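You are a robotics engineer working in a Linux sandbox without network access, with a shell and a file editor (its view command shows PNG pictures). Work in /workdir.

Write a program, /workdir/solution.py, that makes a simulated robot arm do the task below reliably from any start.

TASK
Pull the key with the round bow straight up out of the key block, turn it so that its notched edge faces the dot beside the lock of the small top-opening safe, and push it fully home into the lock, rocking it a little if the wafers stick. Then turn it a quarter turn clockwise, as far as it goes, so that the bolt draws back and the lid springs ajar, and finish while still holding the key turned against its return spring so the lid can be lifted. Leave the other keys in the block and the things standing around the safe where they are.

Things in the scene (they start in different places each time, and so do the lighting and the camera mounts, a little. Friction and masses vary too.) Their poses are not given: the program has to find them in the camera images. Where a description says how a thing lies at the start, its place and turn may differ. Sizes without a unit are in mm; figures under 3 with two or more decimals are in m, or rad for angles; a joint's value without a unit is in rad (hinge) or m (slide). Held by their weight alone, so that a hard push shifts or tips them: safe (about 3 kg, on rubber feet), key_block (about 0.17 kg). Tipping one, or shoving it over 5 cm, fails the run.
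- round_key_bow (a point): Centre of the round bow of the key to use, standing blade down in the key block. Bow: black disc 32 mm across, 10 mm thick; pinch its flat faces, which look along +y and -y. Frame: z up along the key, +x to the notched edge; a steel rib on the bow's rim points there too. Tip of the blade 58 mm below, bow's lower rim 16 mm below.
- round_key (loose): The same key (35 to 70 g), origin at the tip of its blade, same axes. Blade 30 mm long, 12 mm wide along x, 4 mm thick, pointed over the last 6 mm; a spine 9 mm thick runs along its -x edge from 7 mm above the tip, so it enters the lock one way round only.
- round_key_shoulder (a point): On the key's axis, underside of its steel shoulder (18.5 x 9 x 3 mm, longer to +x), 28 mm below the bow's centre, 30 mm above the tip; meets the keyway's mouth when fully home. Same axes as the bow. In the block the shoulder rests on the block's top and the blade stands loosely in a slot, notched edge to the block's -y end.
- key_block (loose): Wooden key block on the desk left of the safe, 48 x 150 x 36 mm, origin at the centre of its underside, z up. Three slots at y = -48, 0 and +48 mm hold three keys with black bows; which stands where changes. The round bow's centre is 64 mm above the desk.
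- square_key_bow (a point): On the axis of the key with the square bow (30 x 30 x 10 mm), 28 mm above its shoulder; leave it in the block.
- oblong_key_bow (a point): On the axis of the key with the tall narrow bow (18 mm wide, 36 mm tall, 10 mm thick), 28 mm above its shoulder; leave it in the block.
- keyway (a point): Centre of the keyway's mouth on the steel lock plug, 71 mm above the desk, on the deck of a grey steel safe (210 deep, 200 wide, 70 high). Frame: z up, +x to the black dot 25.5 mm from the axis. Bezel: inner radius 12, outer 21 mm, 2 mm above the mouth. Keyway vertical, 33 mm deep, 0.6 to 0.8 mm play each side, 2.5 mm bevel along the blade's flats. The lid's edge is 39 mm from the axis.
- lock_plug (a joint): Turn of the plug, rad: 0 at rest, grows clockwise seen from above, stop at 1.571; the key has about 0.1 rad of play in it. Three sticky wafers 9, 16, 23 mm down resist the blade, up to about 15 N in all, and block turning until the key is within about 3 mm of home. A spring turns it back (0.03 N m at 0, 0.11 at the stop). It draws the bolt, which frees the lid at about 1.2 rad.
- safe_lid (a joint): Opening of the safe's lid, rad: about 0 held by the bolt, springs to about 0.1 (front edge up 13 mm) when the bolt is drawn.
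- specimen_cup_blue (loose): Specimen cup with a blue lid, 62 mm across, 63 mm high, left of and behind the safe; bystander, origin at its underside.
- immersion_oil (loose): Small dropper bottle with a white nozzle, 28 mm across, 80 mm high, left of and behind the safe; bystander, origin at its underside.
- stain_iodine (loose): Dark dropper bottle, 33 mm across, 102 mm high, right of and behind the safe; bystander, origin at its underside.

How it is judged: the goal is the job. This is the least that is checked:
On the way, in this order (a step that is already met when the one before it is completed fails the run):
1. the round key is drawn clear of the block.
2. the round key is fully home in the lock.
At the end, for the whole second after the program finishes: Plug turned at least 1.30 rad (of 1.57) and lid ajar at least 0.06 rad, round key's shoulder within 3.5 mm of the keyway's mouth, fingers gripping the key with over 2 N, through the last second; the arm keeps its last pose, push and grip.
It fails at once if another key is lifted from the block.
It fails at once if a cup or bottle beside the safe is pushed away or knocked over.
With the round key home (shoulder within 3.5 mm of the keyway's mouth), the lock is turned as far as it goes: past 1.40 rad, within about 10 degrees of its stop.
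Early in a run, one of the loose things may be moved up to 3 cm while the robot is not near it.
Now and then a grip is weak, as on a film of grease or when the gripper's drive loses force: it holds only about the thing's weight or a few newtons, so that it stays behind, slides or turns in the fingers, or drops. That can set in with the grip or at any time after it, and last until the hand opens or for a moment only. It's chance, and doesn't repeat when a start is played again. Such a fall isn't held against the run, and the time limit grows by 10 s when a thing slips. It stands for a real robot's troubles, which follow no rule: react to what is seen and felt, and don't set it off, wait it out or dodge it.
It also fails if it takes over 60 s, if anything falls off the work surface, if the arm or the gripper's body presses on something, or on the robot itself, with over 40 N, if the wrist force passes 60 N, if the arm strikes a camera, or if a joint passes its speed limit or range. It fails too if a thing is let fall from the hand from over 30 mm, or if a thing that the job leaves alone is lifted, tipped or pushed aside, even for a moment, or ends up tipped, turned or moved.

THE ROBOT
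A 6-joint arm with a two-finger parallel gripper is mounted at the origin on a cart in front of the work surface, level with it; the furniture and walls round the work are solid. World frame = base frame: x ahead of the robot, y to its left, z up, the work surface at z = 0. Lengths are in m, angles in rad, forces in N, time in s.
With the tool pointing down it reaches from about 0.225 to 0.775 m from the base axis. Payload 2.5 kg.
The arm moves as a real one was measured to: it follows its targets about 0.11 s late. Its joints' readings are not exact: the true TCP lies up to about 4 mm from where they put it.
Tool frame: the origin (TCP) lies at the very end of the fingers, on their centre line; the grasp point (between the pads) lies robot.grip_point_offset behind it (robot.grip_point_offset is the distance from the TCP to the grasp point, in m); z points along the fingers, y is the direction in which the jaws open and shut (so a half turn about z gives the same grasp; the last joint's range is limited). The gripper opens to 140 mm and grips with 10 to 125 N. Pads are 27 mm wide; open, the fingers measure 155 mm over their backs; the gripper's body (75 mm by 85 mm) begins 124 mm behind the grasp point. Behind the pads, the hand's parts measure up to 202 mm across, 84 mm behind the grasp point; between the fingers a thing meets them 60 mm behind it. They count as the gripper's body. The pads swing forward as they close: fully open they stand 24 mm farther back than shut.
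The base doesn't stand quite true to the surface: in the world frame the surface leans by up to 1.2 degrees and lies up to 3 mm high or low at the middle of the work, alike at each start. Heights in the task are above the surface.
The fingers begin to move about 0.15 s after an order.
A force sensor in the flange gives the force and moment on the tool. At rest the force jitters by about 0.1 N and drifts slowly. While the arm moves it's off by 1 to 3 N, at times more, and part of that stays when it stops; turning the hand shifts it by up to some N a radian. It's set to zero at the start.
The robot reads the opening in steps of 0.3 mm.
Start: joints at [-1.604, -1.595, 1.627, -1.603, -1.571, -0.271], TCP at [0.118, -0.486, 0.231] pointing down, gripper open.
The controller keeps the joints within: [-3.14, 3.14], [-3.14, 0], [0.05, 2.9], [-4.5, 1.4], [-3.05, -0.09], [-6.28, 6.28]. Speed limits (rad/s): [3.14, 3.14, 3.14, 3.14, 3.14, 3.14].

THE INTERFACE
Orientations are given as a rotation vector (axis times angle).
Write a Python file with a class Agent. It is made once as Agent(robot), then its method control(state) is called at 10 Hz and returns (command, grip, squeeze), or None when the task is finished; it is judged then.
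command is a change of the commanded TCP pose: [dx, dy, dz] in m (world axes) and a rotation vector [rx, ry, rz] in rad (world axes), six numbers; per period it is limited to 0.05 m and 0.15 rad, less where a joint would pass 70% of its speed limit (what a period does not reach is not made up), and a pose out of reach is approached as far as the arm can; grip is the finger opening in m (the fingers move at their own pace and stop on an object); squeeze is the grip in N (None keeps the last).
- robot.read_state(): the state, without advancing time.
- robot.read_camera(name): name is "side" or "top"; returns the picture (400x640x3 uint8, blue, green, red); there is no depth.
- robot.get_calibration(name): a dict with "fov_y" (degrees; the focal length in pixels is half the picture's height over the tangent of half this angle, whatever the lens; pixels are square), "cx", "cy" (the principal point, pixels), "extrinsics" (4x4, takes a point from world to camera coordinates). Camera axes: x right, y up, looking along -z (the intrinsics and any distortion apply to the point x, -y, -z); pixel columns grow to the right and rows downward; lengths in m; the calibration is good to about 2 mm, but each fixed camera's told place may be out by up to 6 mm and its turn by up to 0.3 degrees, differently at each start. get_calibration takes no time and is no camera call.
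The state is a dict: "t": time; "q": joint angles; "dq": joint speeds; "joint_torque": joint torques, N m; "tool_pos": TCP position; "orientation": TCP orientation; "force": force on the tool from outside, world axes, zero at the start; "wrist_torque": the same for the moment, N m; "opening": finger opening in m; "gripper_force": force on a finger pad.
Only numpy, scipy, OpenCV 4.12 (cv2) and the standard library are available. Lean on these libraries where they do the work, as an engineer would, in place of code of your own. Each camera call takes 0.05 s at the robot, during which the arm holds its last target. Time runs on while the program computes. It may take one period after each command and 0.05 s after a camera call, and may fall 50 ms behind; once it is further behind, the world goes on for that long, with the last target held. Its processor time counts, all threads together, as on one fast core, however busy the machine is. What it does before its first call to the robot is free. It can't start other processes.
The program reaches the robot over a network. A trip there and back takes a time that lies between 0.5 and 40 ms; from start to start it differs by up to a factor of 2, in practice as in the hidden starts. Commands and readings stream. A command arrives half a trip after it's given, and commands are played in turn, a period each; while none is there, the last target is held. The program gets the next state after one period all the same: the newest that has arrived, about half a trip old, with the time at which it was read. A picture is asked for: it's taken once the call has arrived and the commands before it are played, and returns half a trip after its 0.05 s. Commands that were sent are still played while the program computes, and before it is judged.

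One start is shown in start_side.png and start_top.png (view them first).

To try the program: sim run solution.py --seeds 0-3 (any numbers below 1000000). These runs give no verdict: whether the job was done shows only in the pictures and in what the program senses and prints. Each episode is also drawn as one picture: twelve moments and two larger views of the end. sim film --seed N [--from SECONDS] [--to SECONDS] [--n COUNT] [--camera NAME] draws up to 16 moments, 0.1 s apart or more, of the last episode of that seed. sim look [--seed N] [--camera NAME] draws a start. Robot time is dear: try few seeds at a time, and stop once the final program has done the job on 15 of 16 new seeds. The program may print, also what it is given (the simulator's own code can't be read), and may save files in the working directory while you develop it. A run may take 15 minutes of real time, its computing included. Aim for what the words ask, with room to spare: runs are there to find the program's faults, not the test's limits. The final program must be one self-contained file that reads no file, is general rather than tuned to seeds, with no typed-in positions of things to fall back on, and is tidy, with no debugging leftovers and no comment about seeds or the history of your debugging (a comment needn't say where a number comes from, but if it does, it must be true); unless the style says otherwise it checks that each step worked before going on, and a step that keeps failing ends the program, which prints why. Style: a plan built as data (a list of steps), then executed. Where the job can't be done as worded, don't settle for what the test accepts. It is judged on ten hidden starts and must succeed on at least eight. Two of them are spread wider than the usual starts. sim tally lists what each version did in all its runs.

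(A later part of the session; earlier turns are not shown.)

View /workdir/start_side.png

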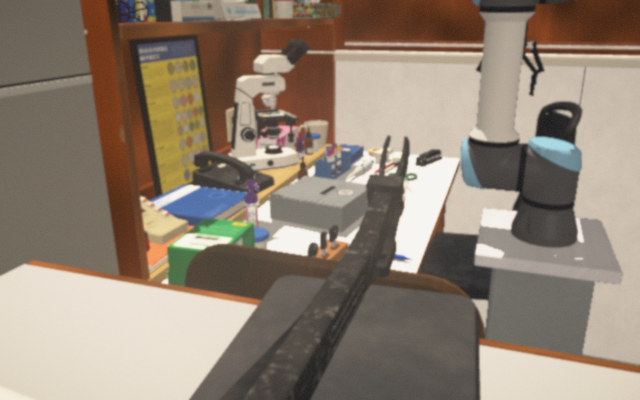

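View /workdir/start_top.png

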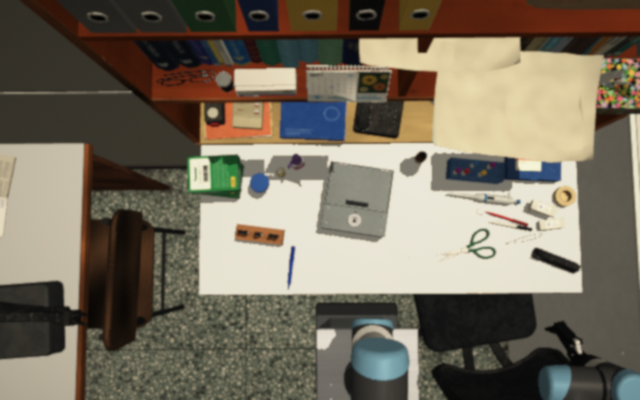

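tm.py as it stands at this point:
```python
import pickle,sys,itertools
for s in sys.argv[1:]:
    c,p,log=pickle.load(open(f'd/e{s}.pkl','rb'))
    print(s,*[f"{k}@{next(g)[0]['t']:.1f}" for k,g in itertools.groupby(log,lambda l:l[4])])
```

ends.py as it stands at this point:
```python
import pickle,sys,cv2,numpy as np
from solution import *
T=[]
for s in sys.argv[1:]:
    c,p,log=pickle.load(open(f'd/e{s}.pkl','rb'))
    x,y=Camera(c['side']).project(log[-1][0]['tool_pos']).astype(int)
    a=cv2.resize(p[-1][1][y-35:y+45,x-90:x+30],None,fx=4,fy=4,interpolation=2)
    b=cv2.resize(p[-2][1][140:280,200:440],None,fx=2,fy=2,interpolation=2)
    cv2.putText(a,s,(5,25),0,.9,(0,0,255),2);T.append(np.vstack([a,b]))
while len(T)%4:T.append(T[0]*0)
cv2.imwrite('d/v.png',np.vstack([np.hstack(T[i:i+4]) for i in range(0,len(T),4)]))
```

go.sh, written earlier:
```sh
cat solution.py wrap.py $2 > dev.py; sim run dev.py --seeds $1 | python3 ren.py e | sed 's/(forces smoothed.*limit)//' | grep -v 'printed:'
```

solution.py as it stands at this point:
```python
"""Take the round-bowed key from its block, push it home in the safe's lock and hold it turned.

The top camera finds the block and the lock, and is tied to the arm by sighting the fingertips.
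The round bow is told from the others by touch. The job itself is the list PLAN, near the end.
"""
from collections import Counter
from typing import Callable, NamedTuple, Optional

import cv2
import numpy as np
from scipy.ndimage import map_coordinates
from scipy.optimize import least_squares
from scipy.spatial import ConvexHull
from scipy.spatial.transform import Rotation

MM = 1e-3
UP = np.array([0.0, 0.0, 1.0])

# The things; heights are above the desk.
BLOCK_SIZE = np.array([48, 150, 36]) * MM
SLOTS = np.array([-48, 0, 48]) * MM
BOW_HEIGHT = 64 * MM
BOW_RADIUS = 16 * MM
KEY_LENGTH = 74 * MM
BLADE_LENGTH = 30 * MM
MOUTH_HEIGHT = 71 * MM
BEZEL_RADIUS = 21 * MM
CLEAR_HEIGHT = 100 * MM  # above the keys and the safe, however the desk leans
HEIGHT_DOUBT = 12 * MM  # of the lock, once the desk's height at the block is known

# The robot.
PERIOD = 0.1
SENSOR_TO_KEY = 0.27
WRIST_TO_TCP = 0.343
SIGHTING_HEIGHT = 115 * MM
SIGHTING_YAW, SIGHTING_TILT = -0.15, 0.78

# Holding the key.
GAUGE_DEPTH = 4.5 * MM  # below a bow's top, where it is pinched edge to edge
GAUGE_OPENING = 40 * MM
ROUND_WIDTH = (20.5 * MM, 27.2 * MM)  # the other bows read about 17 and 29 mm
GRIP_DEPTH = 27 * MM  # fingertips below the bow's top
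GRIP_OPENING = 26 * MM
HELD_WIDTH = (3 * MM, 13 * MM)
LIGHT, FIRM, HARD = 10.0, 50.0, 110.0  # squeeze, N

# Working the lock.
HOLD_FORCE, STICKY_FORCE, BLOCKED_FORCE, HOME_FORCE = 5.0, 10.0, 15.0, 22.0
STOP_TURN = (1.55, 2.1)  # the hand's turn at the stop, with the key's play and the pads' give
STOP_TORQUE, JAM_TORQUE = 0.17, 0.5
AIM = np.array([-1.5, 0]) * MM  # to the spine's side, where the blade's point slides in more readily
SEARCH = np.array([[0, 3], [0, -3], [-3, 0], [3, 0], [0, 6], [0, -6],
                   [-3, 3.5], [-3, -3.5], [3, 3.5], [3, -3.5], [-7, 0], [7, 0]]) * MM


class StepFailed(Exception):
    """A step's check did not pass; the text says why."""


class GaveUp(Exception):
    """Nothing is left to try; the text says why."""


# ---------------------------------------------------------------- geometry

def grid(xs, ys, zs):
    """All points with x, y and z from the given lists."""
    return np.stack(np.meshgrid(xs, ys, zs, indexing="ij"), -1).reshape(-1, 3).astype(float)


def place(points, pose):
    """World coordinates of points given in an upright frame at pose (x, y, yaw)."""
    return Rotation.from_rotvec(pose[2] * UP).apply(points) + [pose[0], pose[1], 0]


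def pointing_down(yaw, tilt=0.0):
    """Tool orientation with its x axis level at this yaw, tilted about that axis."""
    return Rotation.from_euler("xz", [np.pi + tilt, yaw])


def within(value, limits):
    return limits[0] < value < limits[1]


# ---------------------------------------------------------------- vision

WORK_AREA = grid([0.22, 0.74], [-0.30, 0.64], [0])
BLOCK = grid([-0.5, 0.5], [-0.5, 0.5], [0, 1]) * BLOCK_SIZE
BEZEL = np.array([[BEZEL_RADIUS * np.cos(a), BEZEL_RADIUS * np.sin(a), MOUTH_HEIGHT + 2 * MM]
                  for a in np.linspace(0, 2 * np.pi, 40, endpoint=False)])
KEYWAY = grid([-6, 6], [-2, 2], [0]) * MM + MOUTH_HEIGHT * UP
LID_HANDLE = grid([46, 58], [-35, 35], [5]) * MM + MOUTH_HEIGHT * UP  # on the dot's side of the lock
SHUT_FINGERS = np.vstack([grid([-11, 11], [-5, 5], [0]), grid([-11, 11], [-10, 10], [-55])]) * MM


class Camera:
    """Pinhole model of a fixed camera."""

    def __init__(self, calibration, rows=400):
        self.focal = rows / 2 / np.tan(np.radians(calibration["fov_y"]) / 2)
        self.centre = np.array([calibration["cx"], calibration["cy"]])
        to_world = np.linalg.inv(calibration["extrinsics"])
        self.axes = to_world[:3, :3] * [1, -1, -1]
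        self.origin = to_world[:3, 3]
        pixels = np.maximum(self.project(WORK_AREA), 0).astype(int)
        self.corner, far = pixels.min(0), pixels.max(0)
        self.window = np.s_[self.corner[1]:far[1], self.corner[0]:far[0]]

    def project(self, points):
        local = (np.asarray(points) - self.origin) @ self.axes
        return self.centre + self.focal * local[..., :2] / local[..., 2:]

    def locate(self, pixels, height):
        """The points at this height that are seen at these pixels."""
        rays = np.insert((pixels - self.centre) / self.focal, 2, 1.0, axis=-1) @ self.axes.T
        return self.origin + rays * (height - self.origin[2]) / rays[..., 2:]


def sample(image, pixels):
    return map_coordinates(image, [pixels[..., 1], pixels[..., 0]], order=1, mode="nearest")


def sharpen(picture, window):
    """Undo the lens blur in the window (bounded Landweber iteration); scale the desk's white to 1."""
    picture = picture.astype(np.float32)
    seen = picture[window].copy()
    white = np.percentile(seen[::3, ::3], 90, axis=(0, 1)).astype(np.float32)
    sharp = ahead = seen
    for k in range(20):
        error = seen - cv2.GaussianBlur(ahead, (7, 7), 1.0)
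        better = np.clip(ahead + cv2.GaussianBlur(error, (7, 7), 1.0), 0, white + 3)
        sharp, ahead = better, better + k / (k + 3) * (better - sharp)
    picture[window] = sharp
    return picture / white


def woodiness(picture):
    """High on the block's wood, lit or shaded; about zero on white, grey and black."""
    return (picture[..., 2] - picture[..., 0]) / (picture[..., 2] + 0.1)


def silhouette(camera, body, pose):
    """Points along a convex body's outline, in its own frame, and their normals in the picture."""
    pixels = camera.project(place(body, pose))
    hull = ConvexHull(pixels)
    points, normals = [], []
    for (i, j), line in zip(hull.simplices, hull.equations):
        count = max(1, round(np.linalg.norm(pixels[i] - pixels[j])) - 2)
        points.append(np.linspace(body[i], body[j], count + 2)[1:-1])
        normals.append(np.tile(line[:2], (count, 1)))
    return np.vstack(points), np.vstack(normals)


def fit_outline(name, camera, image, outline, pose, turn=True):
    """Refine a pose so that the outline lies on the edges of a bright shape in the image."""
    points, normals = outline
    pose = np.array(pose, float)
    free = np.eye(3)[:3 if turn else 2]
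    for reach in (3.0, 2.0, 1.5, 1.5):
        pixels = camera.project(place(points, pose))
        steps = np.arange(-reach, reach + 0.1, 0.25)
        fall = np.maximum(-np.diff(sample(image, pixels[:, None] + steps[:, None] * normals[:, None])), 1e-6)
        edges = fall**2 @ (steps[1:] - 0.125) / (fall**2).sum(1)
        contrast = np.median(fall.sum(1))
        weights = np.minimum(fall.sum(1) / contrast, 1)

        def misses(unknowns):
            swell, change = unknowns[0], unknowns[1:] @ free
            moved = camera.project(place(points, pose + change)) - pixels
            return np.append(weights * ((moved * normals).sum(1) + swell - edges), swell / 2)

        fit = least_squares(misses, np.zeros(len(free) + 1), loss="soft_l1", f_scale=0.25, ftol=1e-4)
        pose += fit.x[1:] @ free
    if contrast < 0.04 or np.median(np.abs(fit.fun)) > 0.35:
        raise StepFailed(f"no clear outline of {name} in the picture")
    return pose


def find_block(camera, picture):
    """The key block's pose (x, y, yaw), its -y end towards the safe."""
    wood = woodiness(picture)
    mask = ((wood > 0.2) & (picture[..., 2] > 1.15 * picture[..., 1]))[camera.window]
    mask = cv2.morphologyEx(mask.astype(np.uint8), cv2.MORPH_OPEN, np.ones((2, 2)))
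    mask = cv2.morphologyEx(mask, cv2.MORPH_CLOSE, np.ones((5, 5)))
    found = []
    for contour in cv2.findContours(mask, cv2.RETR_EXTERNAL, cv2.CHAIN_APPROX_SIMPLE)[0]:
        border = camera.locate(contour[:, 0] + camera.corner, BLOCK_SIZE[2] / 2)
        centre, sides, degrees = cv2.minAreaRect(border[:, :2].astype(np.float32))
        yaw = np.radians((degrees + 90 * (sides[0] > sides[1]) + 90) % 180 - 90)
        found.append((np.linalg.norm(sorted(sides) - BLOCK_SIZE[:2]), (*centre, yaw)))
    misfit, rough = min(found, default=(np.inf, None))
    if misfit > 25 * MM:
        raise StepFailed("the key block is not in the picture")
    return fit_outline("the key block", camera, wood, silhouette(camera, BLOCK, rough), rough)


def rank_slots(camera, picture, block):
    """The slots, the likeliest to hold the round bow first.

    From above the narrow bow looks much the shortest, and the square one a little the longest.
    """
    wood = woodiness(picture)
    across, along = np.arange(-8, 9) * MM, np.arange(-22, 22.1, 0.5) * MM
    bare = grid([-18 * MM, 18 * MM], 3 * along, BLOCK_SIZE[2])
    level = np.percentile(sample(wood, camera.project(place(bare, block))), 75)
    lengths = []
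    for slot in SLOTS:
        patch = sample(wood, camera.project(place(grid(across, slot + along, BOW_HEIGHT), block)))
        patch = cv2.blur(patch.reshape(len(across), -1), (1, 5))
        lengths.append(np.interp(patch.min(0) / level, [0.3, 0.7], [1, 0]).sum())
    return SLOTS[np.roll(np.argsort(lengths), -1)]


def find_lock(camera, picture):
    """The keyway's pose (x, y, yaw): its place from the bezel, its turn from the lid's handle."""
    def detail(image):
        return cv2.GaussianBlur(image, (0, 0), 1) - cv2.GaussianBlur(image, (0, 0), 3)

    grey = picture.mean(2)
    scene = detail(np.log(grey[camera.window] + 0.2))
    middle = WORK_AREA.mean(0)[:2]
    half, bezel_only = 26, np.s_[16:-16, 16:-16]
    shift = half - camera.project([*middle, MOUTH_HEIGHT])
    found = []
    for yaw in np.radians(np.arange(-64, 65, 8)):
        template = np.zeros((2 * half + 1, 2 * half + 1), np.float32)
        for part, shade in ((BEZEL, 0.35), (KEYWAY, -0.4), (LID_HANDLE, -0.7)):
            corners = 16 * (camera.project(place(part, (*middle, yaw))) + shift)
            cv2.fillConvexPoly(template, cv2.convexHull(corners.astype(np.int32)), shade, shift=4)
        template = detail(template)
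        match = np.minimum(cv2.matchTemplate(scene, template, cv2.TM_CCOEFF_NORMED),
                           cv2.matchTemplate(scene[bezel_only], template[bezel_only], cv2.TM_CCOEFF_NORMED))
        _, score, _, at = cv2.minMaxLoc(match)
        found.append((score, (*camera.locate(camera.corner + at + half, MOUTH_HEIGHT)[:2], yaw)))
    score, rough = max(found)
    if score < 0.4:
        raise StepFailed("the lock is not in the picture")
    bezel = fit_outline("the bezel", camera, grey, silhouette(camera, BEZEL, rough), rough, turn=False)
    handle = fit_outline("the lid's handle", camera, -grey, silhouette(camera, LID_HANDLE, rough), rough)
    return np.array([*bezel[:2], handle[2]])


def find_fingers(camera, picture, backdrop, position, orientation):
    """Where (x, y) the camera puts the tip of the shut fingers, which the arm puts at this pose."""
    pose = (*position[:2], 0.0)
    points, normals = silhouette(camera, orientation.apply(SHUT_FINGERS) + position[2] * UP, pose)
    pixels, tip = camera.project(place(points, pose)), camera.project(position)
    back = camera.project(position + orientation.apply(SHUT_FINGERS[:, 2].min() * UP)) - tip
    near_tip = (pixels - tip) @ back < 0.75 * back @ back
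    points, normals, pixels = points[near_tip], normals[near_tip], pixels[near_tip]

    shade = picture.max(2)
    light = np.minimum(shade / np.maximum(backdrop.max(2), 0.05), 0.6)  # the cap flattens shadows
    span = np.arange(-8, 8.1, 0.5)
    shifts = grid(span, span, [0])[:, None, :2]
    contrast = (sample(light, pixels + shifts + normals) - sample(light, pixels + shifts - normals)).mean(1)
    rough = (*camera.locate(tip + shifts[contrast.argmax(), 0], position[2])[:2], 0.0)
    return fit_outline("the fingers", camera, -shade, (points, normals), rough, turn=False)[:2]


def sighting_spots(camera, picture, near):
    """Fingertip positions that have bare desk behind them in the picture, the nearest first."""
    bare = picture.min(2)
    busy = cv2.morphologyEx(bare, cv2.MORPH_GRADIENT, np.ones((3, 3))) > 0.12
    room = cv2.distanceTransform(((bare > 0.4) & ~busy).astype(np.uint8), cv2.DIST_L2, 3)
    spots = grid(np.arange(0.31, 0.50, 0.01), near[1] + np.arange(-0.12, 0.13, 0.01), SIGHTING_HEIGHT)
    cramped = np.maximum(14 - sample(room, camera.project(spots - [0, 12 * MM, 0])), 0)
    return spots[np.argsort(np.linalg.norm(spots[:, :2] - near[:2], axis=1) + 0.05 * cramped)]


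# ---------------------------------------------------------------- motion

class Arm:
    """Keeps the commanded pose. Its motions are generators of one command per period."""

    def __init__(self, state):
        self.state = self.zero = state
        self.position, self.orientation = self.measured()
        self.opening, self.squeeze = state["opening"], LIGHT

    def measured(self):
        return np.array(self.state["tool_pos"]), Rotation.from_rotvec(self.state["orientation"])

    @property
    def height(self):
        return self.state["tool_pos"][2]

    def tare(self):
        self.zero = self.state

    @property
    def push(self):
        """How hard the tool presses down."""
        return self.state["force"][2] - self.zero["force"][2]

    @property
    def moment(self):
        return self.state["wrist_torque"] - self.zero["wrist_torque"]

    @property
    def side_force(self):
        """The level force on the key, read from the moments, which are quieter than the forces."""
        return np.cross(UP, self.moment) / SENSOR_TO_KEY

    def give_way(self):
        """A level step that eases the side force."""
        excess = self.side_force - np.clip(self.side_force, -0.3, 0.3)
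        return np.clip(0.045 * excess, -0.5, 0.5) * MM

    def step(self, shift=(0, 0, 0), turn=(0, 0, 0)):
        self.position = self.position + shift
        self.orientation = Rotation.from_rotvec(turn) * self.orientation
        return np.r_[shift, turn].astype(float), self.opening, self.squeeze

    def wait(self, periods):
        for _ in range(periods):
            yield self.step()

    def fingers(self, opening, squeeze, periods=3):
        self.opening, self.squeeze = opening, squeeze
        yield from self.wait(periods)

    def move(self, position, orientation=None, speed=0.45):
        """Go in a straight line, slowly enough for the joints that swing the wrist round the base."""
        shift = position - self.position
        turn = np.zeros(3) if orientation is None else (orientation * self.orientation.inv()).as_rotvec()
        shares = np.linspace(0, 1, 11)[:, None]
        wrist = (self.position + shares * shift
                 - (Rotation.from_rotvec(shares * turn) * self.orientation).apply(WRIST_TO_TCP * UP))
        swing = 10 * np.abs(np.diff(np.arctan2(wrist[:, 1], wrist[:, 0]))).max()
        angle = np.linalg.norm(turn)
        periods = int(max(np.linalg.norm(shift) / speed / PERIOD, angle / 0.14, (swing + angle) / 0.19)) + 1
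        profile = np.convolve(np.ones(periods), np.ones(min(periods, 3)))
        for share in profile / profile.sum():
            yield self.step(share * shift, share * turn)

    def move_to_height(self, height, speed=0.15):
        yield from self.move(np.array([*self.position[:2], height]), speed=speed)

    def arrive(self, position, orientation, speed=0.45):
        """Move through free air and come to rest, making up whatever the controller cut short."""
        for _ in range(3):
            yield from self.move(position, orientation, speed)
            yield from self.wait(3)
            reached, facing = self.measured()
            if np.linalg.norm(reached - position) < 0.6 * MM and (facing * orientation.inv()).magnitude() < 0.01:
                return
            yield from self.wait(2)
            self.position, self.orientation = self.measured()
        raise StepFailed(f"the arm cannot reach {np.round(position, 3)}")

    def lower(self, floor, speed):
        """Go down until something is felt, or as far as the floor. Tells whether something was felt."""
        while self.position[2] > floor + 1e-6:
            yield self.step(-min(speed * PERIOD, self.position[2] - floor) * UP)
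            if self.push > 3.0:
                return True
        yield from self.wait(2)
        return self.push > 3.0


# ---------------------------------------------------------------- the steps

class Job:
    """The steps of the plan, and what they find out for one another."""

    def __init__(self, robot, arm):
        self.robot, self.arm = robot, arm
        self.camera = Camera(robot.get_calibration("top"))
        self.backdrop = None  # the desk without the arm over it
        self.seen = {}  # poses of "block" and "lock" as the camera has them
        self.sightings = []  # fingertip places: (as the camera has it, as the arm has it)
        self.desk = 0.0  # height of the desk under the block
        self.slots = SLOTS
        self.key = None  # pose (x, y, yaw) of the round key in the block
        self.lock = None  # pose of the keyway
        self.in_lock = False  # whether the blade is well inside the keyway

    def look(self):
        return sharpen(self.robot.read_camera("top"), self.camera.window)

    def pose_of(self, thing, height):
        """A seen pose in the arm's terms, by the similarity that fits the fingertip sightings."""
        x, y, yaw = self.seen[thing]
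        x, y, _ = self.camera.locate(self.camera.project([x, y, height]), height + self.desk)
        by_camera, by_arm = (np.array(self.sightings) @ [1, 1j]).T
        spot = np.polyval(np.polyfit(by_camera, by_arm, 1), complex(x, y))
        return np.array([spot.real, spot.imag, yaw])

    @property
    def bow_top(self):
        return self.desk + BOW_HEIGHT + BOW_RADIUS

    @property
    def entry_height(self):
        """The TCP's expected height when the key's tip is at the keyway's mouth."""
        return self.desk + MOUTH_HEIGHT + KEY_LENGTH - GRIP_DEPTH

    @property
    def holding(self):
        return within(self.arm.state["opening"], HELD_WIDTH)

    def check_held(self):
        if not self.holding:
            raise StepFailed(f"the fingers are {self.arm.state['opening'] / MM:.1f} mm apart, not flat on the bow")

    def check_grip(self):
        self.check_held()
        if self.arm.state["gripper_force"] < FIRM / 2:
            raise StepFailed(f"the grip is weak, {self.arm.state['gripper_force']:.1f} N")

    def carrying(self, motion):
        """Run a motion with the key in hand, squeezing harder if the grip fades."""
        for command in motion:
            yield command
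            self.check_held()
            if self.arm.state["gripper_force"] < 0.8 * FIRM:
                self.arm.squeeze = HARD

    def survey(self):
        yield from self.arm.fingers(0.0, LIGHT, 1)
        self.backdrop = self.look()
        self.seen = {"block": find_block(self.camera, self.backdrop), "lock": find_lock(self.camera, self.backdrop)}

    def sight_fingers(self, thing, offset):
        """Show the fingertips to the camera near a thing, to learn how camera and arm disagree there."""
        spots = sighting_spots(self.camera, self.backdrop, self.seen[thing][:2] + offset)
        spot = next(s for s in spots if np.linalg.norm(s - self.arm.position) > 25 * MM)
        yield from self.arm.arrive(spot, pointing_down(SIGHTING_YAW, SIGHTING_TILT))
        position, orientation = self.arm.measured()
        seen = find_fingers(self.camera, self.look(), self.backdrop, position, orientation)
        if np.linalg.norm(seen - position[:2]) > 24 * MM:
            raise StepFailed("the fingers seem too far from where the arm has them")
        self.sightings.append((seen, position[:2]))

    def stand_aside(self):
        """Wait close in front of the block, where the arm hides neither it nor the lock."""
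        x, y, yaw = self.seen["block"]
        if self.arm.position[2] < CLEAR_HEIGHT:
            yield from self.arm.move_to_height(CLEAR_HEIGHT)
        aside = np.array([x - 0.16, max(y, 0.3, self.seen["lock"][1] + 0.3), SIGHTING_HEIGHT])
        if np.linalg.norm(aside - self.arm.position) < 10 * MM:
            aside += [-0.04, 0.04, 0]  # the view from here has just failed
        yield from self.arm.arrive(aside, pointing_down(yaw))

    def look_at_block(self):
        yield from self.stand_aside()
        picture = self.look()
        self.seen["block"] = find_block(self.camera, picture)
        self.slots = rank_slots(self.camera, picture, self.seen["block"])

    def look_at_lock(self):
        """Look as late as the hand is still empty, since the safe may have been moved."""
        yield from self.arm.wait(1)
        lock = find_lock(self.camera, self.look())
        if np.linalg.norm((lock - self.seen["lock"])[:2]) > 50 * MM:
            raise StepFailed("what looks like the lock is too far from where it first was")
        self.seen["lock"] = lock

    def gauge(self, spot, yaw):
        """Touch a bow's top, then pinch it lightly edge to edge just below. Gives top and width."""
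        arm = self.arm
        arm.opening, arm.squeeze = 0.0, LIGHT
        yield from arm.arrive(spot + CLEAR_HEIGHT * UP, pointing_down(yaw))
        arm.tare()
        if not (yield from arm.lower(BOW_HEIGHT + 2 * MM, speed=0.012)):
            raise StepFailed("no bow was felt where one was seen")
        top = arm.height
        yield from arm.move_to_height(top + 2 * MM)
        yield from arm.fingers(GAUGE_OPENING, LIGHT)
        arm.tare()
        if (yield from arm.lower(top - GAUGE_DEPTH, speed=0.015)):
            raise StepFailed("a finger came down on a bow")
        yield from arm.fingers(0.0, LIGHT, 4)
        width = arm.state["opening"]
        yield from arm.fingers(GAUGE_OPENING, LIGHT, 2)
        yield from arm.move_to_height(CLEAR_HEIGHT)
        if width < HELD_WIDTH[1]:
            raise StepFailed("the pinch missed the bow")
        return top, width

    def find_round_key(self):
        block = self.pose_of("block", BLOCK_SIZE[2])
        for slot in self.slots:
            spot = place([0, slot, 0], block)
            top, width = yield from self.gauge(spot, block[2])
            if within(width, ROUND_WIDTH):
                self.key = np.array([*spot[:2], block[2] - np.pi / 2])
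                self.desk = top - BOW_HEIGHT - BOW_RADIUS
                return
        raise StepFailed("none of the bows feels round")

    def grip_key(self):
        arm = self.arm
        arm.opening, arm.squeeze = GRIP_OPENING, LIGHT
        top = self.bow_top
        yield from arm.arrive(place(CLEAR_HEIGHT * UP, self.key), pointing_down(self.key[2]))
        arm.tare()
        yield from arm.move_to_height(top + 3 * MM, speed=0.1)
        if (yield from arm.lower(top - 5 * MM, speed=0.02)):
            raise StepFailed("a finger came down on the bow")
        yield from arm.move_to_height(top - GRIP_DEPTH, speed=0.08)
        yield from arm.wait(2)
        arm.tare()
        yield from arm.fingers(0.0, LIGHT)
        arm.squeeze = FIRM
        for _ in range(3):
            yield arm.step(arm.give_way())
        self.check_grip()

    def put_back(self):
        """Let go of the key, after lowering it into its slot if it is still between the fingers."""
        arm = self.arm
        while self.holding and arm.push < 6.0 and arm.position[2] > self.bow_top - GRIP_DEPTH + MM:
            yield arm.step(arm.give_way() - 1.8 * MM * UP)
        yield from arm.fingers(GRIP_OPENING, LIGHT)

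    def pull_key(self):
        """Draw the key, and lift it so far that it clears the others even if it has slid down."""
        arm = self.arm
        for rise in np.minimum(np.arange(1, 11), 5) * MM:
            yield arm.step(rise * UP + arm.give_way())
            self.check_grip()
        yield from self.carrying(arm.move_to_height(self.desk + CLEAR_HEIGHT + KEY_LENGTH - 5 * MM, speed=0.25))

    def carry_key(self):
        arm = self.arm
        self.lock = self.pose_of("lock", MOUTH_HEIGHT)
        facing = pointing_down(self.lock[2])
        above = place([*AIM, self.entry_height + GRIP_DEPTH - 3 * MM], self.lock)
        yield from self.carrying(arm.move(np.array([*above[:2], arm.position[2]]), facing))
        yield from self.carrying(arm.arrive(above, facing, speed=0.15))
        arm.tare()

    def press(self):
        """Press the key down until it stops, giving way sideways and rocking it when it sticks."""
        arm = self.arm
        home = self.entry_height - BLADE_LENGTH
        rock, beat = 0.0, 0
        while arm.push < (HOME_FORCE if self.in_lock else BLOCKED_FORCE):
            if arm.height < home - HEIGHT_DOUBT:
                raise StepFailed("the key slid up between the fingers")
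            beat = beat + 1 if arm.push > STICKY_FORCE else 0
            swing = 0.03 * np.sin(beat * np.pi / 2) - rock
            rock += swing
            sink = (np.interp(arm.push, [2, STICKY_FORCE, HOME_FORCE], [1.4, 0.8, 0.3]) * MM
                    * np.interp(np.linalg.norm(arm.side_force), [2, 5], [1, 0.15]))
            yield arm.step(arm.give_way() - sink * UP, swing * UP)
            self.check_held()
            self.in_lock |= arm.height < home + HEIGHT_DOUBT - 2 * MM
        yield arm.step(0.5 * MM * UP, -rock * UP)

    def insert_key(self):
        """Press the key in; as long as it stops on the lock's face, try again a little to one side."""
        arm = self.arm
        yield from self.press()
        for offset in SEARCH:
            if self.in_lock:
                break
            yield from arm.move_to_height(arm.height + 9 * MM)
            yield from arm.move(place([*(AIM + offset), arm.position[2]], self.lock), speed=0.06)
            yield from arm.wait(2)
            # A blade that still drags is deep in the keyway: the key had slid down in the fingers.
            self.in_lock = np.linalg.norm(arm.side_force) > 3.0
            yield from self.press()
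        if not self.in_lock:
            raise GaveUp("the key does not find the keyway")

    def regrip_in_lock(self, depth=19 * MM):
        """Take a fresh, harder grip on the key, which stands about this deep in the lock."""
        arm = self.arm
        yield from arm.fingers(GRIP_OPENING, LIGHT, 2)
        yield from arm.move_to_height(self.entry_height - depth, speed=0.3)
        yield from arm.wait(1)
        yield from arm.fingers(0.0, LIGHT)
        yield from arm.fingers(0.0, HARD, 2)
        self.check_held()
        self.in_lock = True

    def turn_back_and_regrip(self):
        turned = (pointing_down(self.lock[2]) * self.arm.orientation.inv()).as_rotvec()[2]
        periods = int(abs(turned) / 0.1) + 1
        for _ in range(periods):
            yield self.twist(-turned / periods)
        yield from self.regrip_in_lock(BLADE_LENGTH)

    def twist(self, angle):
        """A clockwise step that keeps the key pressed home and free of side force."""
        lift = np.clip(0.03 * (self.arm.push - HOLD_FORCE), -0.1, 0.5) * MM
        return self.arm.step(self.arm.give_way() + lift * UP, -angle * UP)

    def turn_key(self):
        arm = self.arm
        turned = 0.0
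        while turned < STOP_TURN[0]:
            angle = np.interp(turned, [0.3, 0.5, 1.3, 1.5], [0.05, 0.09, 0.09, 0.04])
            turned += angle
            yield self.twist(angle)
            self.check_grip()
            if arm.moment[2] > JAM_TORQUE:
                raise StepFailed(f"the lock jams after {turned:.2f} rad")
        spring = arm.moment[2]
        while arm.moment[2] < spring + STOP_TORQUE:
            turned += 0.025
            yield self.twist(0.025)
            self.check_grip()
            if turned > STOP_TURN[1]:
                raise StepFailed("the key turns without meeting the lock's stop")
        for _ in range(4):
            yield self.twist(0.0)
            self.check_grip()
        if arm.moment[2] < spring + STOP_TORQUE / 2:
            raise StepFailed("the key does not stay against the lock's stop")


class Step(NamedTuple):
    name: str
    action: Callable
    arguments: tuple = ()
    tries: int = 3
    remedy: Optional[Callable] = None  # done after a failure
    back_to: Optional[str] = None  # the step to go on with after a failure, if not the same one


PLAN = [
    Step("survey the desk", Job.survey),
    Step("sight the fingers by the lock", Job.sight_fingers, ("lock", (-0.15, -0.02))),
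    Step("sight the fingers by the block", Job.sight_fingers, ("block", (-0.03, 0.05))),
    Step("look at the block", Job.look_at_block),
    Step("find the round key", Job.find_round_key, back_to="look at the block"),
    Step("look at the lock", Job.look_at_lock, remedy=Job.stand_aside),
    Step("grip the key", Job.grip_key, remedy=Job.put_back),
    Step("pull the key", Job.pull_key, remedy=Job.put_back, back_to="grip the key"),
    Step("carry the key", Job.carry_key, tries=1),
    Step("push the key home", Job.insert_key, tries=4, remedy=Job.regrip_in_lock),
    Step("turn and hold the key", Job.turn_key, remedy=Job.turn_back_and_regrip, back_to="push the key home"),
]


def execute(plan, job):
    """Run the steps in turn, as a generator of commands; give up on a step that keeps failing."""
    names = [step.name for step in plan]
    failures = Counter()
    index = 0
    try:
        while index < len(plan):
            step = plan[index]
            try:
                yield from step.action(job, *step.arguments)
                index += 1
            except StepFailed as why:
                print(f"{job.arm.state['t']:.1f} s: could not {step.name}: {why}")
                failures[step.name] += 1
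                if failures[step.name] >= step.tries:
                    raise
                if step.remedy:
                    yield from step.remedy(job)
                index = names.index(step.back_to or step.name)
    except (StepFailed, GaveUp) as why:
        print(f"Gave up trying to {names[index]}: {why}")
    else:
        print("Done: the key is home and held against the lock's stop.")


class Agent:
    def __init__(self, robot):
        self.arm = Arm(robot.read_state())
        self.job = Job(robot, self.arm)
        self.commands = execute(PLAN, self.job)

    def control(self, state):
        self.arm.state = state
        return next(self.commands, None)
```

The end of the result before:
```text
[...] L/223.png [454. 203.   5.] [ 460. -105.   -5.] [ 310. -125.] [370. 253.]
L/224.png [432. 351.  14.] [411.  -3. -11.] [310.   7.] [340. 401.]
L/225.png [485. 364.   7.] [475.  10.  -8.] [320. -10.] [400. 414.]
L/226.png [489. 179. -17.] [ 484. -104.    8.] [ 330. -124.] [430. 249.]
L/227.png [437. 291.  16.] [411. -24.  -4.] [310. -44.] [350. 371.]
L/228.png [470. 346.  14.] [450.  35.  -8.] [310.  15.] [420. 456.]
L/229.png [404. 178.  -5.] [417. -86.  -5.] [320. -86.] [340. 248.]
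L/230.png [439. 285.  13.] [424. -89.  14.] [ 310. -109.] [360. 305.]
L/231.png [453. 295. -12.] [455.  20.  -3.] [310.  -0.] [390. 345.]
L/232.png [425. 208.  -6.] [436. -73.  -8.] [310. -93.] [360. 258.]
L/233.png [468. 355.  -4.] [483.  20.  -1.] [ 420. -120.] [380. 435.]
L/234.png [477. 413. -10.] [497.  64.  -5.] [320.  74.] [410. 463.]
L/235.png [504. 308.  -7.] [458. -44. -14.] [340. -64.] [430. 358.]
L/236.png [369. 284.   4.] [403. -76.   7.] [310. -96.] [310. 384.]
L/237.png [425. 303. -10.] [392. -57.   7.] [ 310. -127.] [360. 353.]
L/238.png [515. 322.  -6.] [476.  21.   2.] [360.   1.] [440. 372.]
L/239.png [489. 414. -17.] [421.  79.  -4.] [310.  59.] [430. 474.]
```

```bash
cd /workdir; cat > tB.py <<'E'

def tamper(a,tag,st,c,S={}):
    S[tag]=S.get(tag,0)+1
    if tag=='turn_key' and 'turn_back_and_regrip' not in S and S[tag]>26: return c[0],.0115,10
    if tag=='turn_back_and_regrip' and c[2]==FIRM: return c[0],.0115,10
    return c
E
sh go.sh 233 tB.py; python3 tm.py 233; python3 ends.py 233 2 3 6; sed -n '1,62p;335,600p' solution.py; awk 'length>120' solution.py
```

View /workdir/d/v.png

```text
seed 233: ran (42.97 s, 0.28 s of it while the program computed)
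  peaks : {'wrist_N': 32.01, 'joint_speed': 0.57}
    gauge top 74.1 w 24.7
    15.0 s: could not pull the key: the grip is weak, 24.5 N
    18.3 s: could not grip the key: the grip is weak, 2.0 N
    33.6 s: could not turn and hold the key: the grip is weak, 2.2 N
    Done: the key is home and held against the lock's stop.
    sight [-1.8  7.7] [-4.3  8. ] desk -5.9
    home err [-2.4  1.  -0.5] end [1.2 1.2 0. ] turn 1.91 Tz 0.40 push 5.5 grip 103
1 run
233 survey@0.0 sight_fingers@0.1 look_at_block@3.9 find_round_key@5.1 look_at_lock@10.6 grip_key@10.7 pull_key@14.9 put_back@15.0 grip_key@15.3 put_back@18.3 grip_key@18.6 pull_key@21.6 carry_key@23.2 insert_key@25.3 turn_key@30.8 turn_back_and_regrip@33.6 insert_key@36.3 turn_key@37.4 end@41.4
"""Take the round-bowed key from its block, push it home in the safe's lock and hold it turned.

The top camera finds the block and the lock, and is tied to the arm by sighting the fingertips.
The round bow is told from the others by touch. The job itself is the list PLAN, near the end.
"""
from collections import Counter
from typing import Callable, NamedTuple, Optional

import cv2
import numpy as np
from scipy.ndimage import map_coordinates
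from scipy.optimize import least_squares
from scipy.spatial import ConvexHull
from scipy.spatial.transform import Rotation

MM = 1e-3
UP = np.array([0.0, 0.0, 1.0])

# The things; heights are above the desk.
BLOCK_SIZE = np.array([48, 150, 36]) * MM
SLOTS = np.array([-48, 0, 48]) * MM
BOW_HEIGHT = 64 * MM
BOW_RADIUS = 16 * MM
KEY_LENGTH = 74 * MM
BLADE_LENGTH = 30 * MM
MOUTH_HEIGHT = 71 * MM
BEZEL_RADIUS = 21 * MM
CLEAR_HEIGHT = 100 * MM  # above the keys and the safe, however the desk leans
HEIGHT_DOUBT = 12 * MM  # of the lock, once the desk's height at the block is known

# The robot.
PERIOD = 0.1
SENSOR_TO_KEY = 0.27
WRIST_TO_TCP = 0.343
SIGHTING_HEIGHT = 115 * MM
SIGHTING_YAW, SIGHTING_TILT = -0.15, 0.78

# Holding the key.
GAUGE_DEPTH = 4.5 * MM  # below a bow's top, where it is pinched edge to edge
GAUGE_OPENING = 40 * MM
ROUND_WIDTH = (20.5 * MM, 27.2 * MM)  # the other bows read about 17 and 29 mm
GRIP_DEPTH = 27 * MM  # fingertips below the bow's top
GRIP_OPENING = 26 * MM
HELD_WIDTH = (3 * MM, 13 * MM)
LIGHT, FIRM, HARD = 10.0, 50.0, 110.0  # squeeze, N

# Working the lock.
HOLD_FORCE, STICKY_FORCE, BLOCKED_FORCE, HOME_FORCE = 5.0, 10.0, 15.0, 22.0
STOP_TURN = (1.55, 2.1)  # the hand's turn at the stop, with the key's play and the pads' give
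STOP_TORQUE, JAM_TORQUE = 0.17, 0.5
AIM = np.array([-1.5, 0]) * MM  # to the spine's side, where the blade's point slides in more readily
SEARCH = np.array([[0, 3], [0, -3], [-3, 0], [3, 0], [0, 6], [0, -6],
                   [-3, 3.5], [-3, -3.5], [3, 3.5], [3, -3.5], [-7, 0], [7, 0]]) * MM


class StepFailed(Exception):
    """A step's check did not pass; the text says why."""


class GaveUp(Exception):
    """Nothing is left to try; the text says why."""

            yield self.step(share * shift, share * turn)

    def move_to_height(self, height, speed=0.15):
        yield from self.move(np.array([*self.position[:2], height]), speed=speed)

    def arrive(self, position, orientation, speed=0.45):
        """Move through free air and come to rest, making up whatever the controller cut short."""
        for _ in range(3):
            yield from self.move(position, orientation, speed)
            yield from self.wait(3)
            reached, facing = self.measured()
            if np.linalg.norm(reached - position) < 0.6 * MM and (facing * orientation.inv()).magnitude() < 0.01:
                return
            yield from self.wait(2)
            self.position, self.orientation = self.measured()
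        raise StepFailed(f"the arm cannot reach {np.round(position, 3)}")

    def lower(self, floor, speed):
        """Go down until something is felt, or as far as the floor. Tells whether something was felt."""
        while self.position[2] > floor + 1e-6:
            yield self.step(-min(speed * PERIOD, self.position[2] - floor) * UP)
            if self.push > 3.0:
                return True
        yield from self.wait(2)
        return self.push > 3.0


# ---------------------------------------------------------------- the steps

class Job:
    """The steps of the plan, and what they find out for one another."""

    def __init__(self, robot, arm):
        self.robot, self.arm = robot, arm
        self.camera = Camera(robot.get_calibration("top"))
        self.backdrop = None  # the desk without the arm over it
        self.seen = {}  # poses of "block" and "lock" as the camera has them
        self.sightings = []  # fingertip places: (as the camera has it, as the arm has it)
        self.desk = 0.0  # height of the desk under the block
        self.slots = SLOTS
        self.key = None  # pose (x, y, yaw) of the round key in the block
        self.lock = None  # pose of the keyway
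        self.in_lock = False  # whether the blade is well inside the keyway

    def look(self):
        return sharpen(self.robot.read_camera("top"), self.camera.window)

    def pose_of(self, thing, height):
        """A seen pose in the arm's terms, by the similarity that fits the fingertip sightings."""
        x, y, yaw = self.seen[thing]
        x, y, _ = self.camera.locate(self.camera.project([x, y, height]), height + self.desk)
        by_camera, by_arm = (np.array(self.sightings) @ [1, 1j]).T
        spot = np.polyval(np.polyfit(by_camera, by_arm, 1), complex(x, y))
        return np.array([spot.real, spot.imag, yaw])

    @property
    def bow_top(self):
        return self.desk + BOW_HEIGHT + BOW_RADIUS

    @property
    def entry_height(self):
        """The TCP's expected height when the key's tip is at the keyway's mouth."""
        return self.desk + MOUTH_HEIGHT + KEY_LENGTH - GRIP_DEPTH

    @property
    def holding(self):
        return within(self.arm.state["opening"], HELD_WIDTH)

    def check_held(self):
        if not self.holding:
            raise StepFailed(f"the fingers are {self.arm.state['opening'] / MM:.1f} mm apart, not flat on the bow")

    def check_grip(self):
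        self.check_held()
        if self.arm.state["gripper_force"] < FIRM / 2:
            raise StepFailed(f"the grip is weak, {self.arm.state['gripper_force']:.1f} N")

    def carrying(self, motion):
        """Run a motion with the key in hand, squeezing harder if the grip fades."""
        for command in motion:
            yield command
            self.check_held()
            if self.arm.state["gripper_force"] < 0.8 * FIRM:
                self.arm.squeeze = HARD

    def survey(self):
        yield from self.arm.fingers(0.0, LIGHT, 1)
        self.backdrop = self.look()
        self.seen = {"block": find_block(self.camera, self.backdrop), "lock": find_lock(self.camera, self.backdrop)}

    def sight_fingers(self, thing, offset):
        """Show the fingertips to the camera near a thing, to learn how camera and arm disagree there."""
        spots = sighting_spots(self.camera, self.backdrop, self.seen[thing][:2] + offset)
        spot = next(s for s in spots if np.linalg.norm(s - self.arm.position) > 25 * MM)
        yield from self.arm.arrive(spot, pointing_down(SIGHTING_YAW, SIGHTING_TILT))
        position, orientation = self.arm.measured()
        seen = find_fingers(self.camera, self.look(), self.backdrop, position, orientation)
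        if np.linalg.norm(seen - position[:2]) > 24 * MM:
            raise StepFailed("the fingers seem too far from where the arm has them")
        self.sightings.append((seen, position[:2]))

    def stand_aside(self):
        """Wait close in front of the block, where the arm hides neither it nor the lock."""
        x, y, yaw = self.seen["block"]
        if self.arm.position[2] < CLEAR_HEIGHT:
            yield from self.arm.move_to_height(CLEAR_HEIGHT)
        aside = np.array([x - 0.16, max(y, 0.3, self.seen["lock"][1] + 0.3), SIGHTING_HEIGHT])
        if np.linalg.norm(aside - self.arm.position) < 10 * MM:
            aside += [-0.04, 0.04, 0]  # the view from here has just failed
        yield from self.arm.arrive(aside, pointing_down(yaw))

    def look_at_block(self):
        yield from self.stand_aside()
        picture = self.look()
        self.seen["block"] = find_block(self.camera, picture)
        self.slots = rank_slots(self.camera, picture, self.seen["block"])

    def look_at_lock(self):
        """Look as late as the hand is still empty, since the safe may have been moved."""
        yield from self.arm.wait(1)
        lock = find_lock(self.camera, self.look())
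        if np.linalg.norm((lock - self.seen["lock"])[:2]) > 50 * MM:
            raise StepFailed("what looks like the lock is too far from where it first was")
        self.seen["lock"] = lock

    def gauge(self, spot, yaw):
        """Touch a bow's top, then pinch it lightly edge to edge just below. Gives top and width."""
        arm = self.arm
        arm.opening, arm.squeeze = 0.0, LIGHT
        yield from arm.arrive(spot + CLEAR_HEIGHT * UP, pointing_down(yaw))
        arm.tare()
        if not (yield from arm.lower(BOW_HEIGHT + 2 * MM, speed=0.012)):
            raise StepFailed("no bow was felt where one was seen")
        top = arm.height
        yield from arm.move_to_height(top + 2 * MM)
        yield from arm.fingers(GAUGE_OPENING, LIGHT)
        arm.tare()
        if (yield from arm.lower(top - GAUGE_DEPTH, speed=0.015)):
            raise StepFailed("a finger came down on a bow")
        yield from arm.fingers(0.0, LIGHT, 4)
        width = arm.state["opening"]
        yield from arm.fingers(GAUGE_OPENING, LIGHT, 2)
        yield from arm.move_to_height(CLEAR_HEIGHT)
        if width < HELD_WIDTH[1]:
            raise StepFailed("the pinch missed the bow")
        return top, width

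    def find_round_key(self):
        block = self.pose_of("block", BLOCK_SIZE[2])
        for slot in self.slots:
            spot = place([0, slot, 0], block)
            top, width = yield from self.gauge(spot, block[2])
            if within(width, ROUND_WIDTH):
                self.key = np.array([*spot[:2], block[2] - np.pi / 2])
                self.desk = top - BOW_HEIGHT - BOW_RADIUS
                return
        raise StepFailed("none of the bows feels round")

    def grip_key(self):
        arm = self.arm
        arm.opening, arm.squeeze = GRIP_OPENING, LIGHT
        top = self.bow_top
        yield from arm.arrive(place(CLEAR_HEIGHT * UP, self.key), pointing_down(self.key[2]))
        arm.tare()
        yield from arm.move_to_height(top + 3 * MM, speed=0.1)
        if (yield from arm.lower(top - 5 * MM, speed=0.02)):
            raise StepFailed("a finger came down on the bow")
        yield from arm.move_to_height(top - GRIP_DEPTH, speed=0.08)
        yield from arm.wait(2)
        arm.tare()
        yield from arm.fingers(0.0, LIGHT)
        arm.squeeze = FIRM
        for _ in range(3):
            yield arm.step(arm.give_way())
        self.check_grip()

    def put_back(self):
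        """Let go of the key, after lowering it into its slot if it is still between the fingers."""
        arm = self.arm
        while self.holding and arm.push < 6.0 and arm.position[2] > self.bow_top - GRIP_DEPTH + MM:
            yield arm.step(arm.give_way() - 1.8 * MM * UP)
        yield from arm.fingers(GRIP_OPENING, LIGHT)

    def pull_key(self):
        """Draw the key, and lift it so far that it clears the others even if it has slid down."""
        arm = self.arm
        for rise in np.minimum(np.arange(1, 11), 5) * MM:
            yield arm.step(rise * UP + arm.give_way())
            self.check_grip()
        yield from self.carrying(arm.move_to_height(self.desk + CLEAR_HEIGHT + KEY_LENGTH - 5 * MM, speed=0.25))

    def carry_key(self):
        arm = self.arm
        self.lock = self.pose_of("lock", MOUTH_HEIGHT)
        facing = pointing_down(self.lock[2])
        above = place([*AIM, self.entry_height + GRIP_DEPTH - 3 * MM], self.lock)
        yield from self.carrying(arm.move(np.array([*above[:2], arm.position[2]]), facing))
        yield from self.carrying(arm.arrive(above, facing, speed=0.15))
        arm.tare()

    def press(self):
        """Press the key down until it stops, giving way sideways and rocking it when it sticks."""
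        arm = self.arm
        home = self.entry_height - BLADE_LENGTH
        rock, beat = 0.0, 0
        while arm.push < (HOME_FORCE if self.in_lock else BLOCKED_FORCE):
            if arm.height < home - HEIGHT_DOUBT:
                raise StepFailed("the key slid up between the fingers")
            beat = beat + 1 if arm.push > STICKY_FORCE else 0
            swing = 0.03 * np.sin(beat * np.pi / 2) - rock
            rock += swing
            sink = (np.interp(arm.push, [2, STICKY_FORCE, HOME_FORCE], [1.4, 0.8, 0.3]) * MM
                    * np.interp(np.linalg.norm(arm.side_force), [2, 5], [1, 0.15]))
            yield arm.step(arm.give_way() - sink * UP, swing * UP)
            self.check_held()
            self.in_lock |= arm.height < home + HEIGHT_DOUBT - 2 * MM
        yield arm.step(0.5 * MM * UP, -rock * UP)

    def insert_key(self):
        """Press the key in; as long as it stops on the lock's face, try again a little to one side."""
        arm = self.arm
        yield from self.press()
        for offset in SEARCH:
            if self.in_lock:
                break
            yield from arm.move_to_height(arm.height + 9 * MM)
            yield from arm.move(place([*(AIM + offset), arm.position[2]], self.lock), speed=0.06)
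            yield from arm.wait(2)
            # A blade that still drags is deep in the keyway: the key had slid down in the fingers.
            self.in_lock = np.linalg.norm(arm.side_force) > 3.0
            yield from self.press()
        if not self.in_lock:
            raise GaveUp("the key does not find the keyway")

    def regrip_in_lock(self, depth=19 * MM):
        """Take a fresh, harder grip on the key, which stands about this deep in the lock."""
        arm = self.arm
        yield from arm.fingers(GRIP_OPENING, LIGHT, 2)
        yield from arm.move_to_height(self.entry_height - depth, speed=0.3)
        yield from arm.wait(1)
        yield from arm.fingers(0.0, LIGHT)
        yield from arm.fingers(0.0, HARD, 2)
        self.check_held()
        self.in_lock = True

    def turn_back_and_regrip(self):
        turned = (pointing_down(self.lock[2]) * self.arm.orientation.inv()).as_rotvec()[2]
        periods = int(abs(turned) / 0.1) + 1
        for _ in range(periods):
            yield self.twist(-turned / periods)
        yield from self.regrip_in_lock(BLADE_LENGTH)

    def twist(self, angle):
        """A clockwise step that keeps the key pressed home and free of side force."""
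        lift = np.clip(0.03 * (self.arm.push - HOLD_FORCE), -0.1, 0.5) * MM
        return self.arm.step(self.arm.give_way() + lift * UP, -angle * UP)

    def turn_key(self):
        arm = self.arm
        turned = 0.0
        while turned < STOP_TURN[0]:
            angle = np.interp(turned, [0.3, 0.5, 1.3, 1.5], [0.05, 0.09, 0.09, 0.04])
            turned += angle
            yield self.twist(angle)
            self.check_grip()
            if arm.moment[2] > JAM_TORQUE:
```

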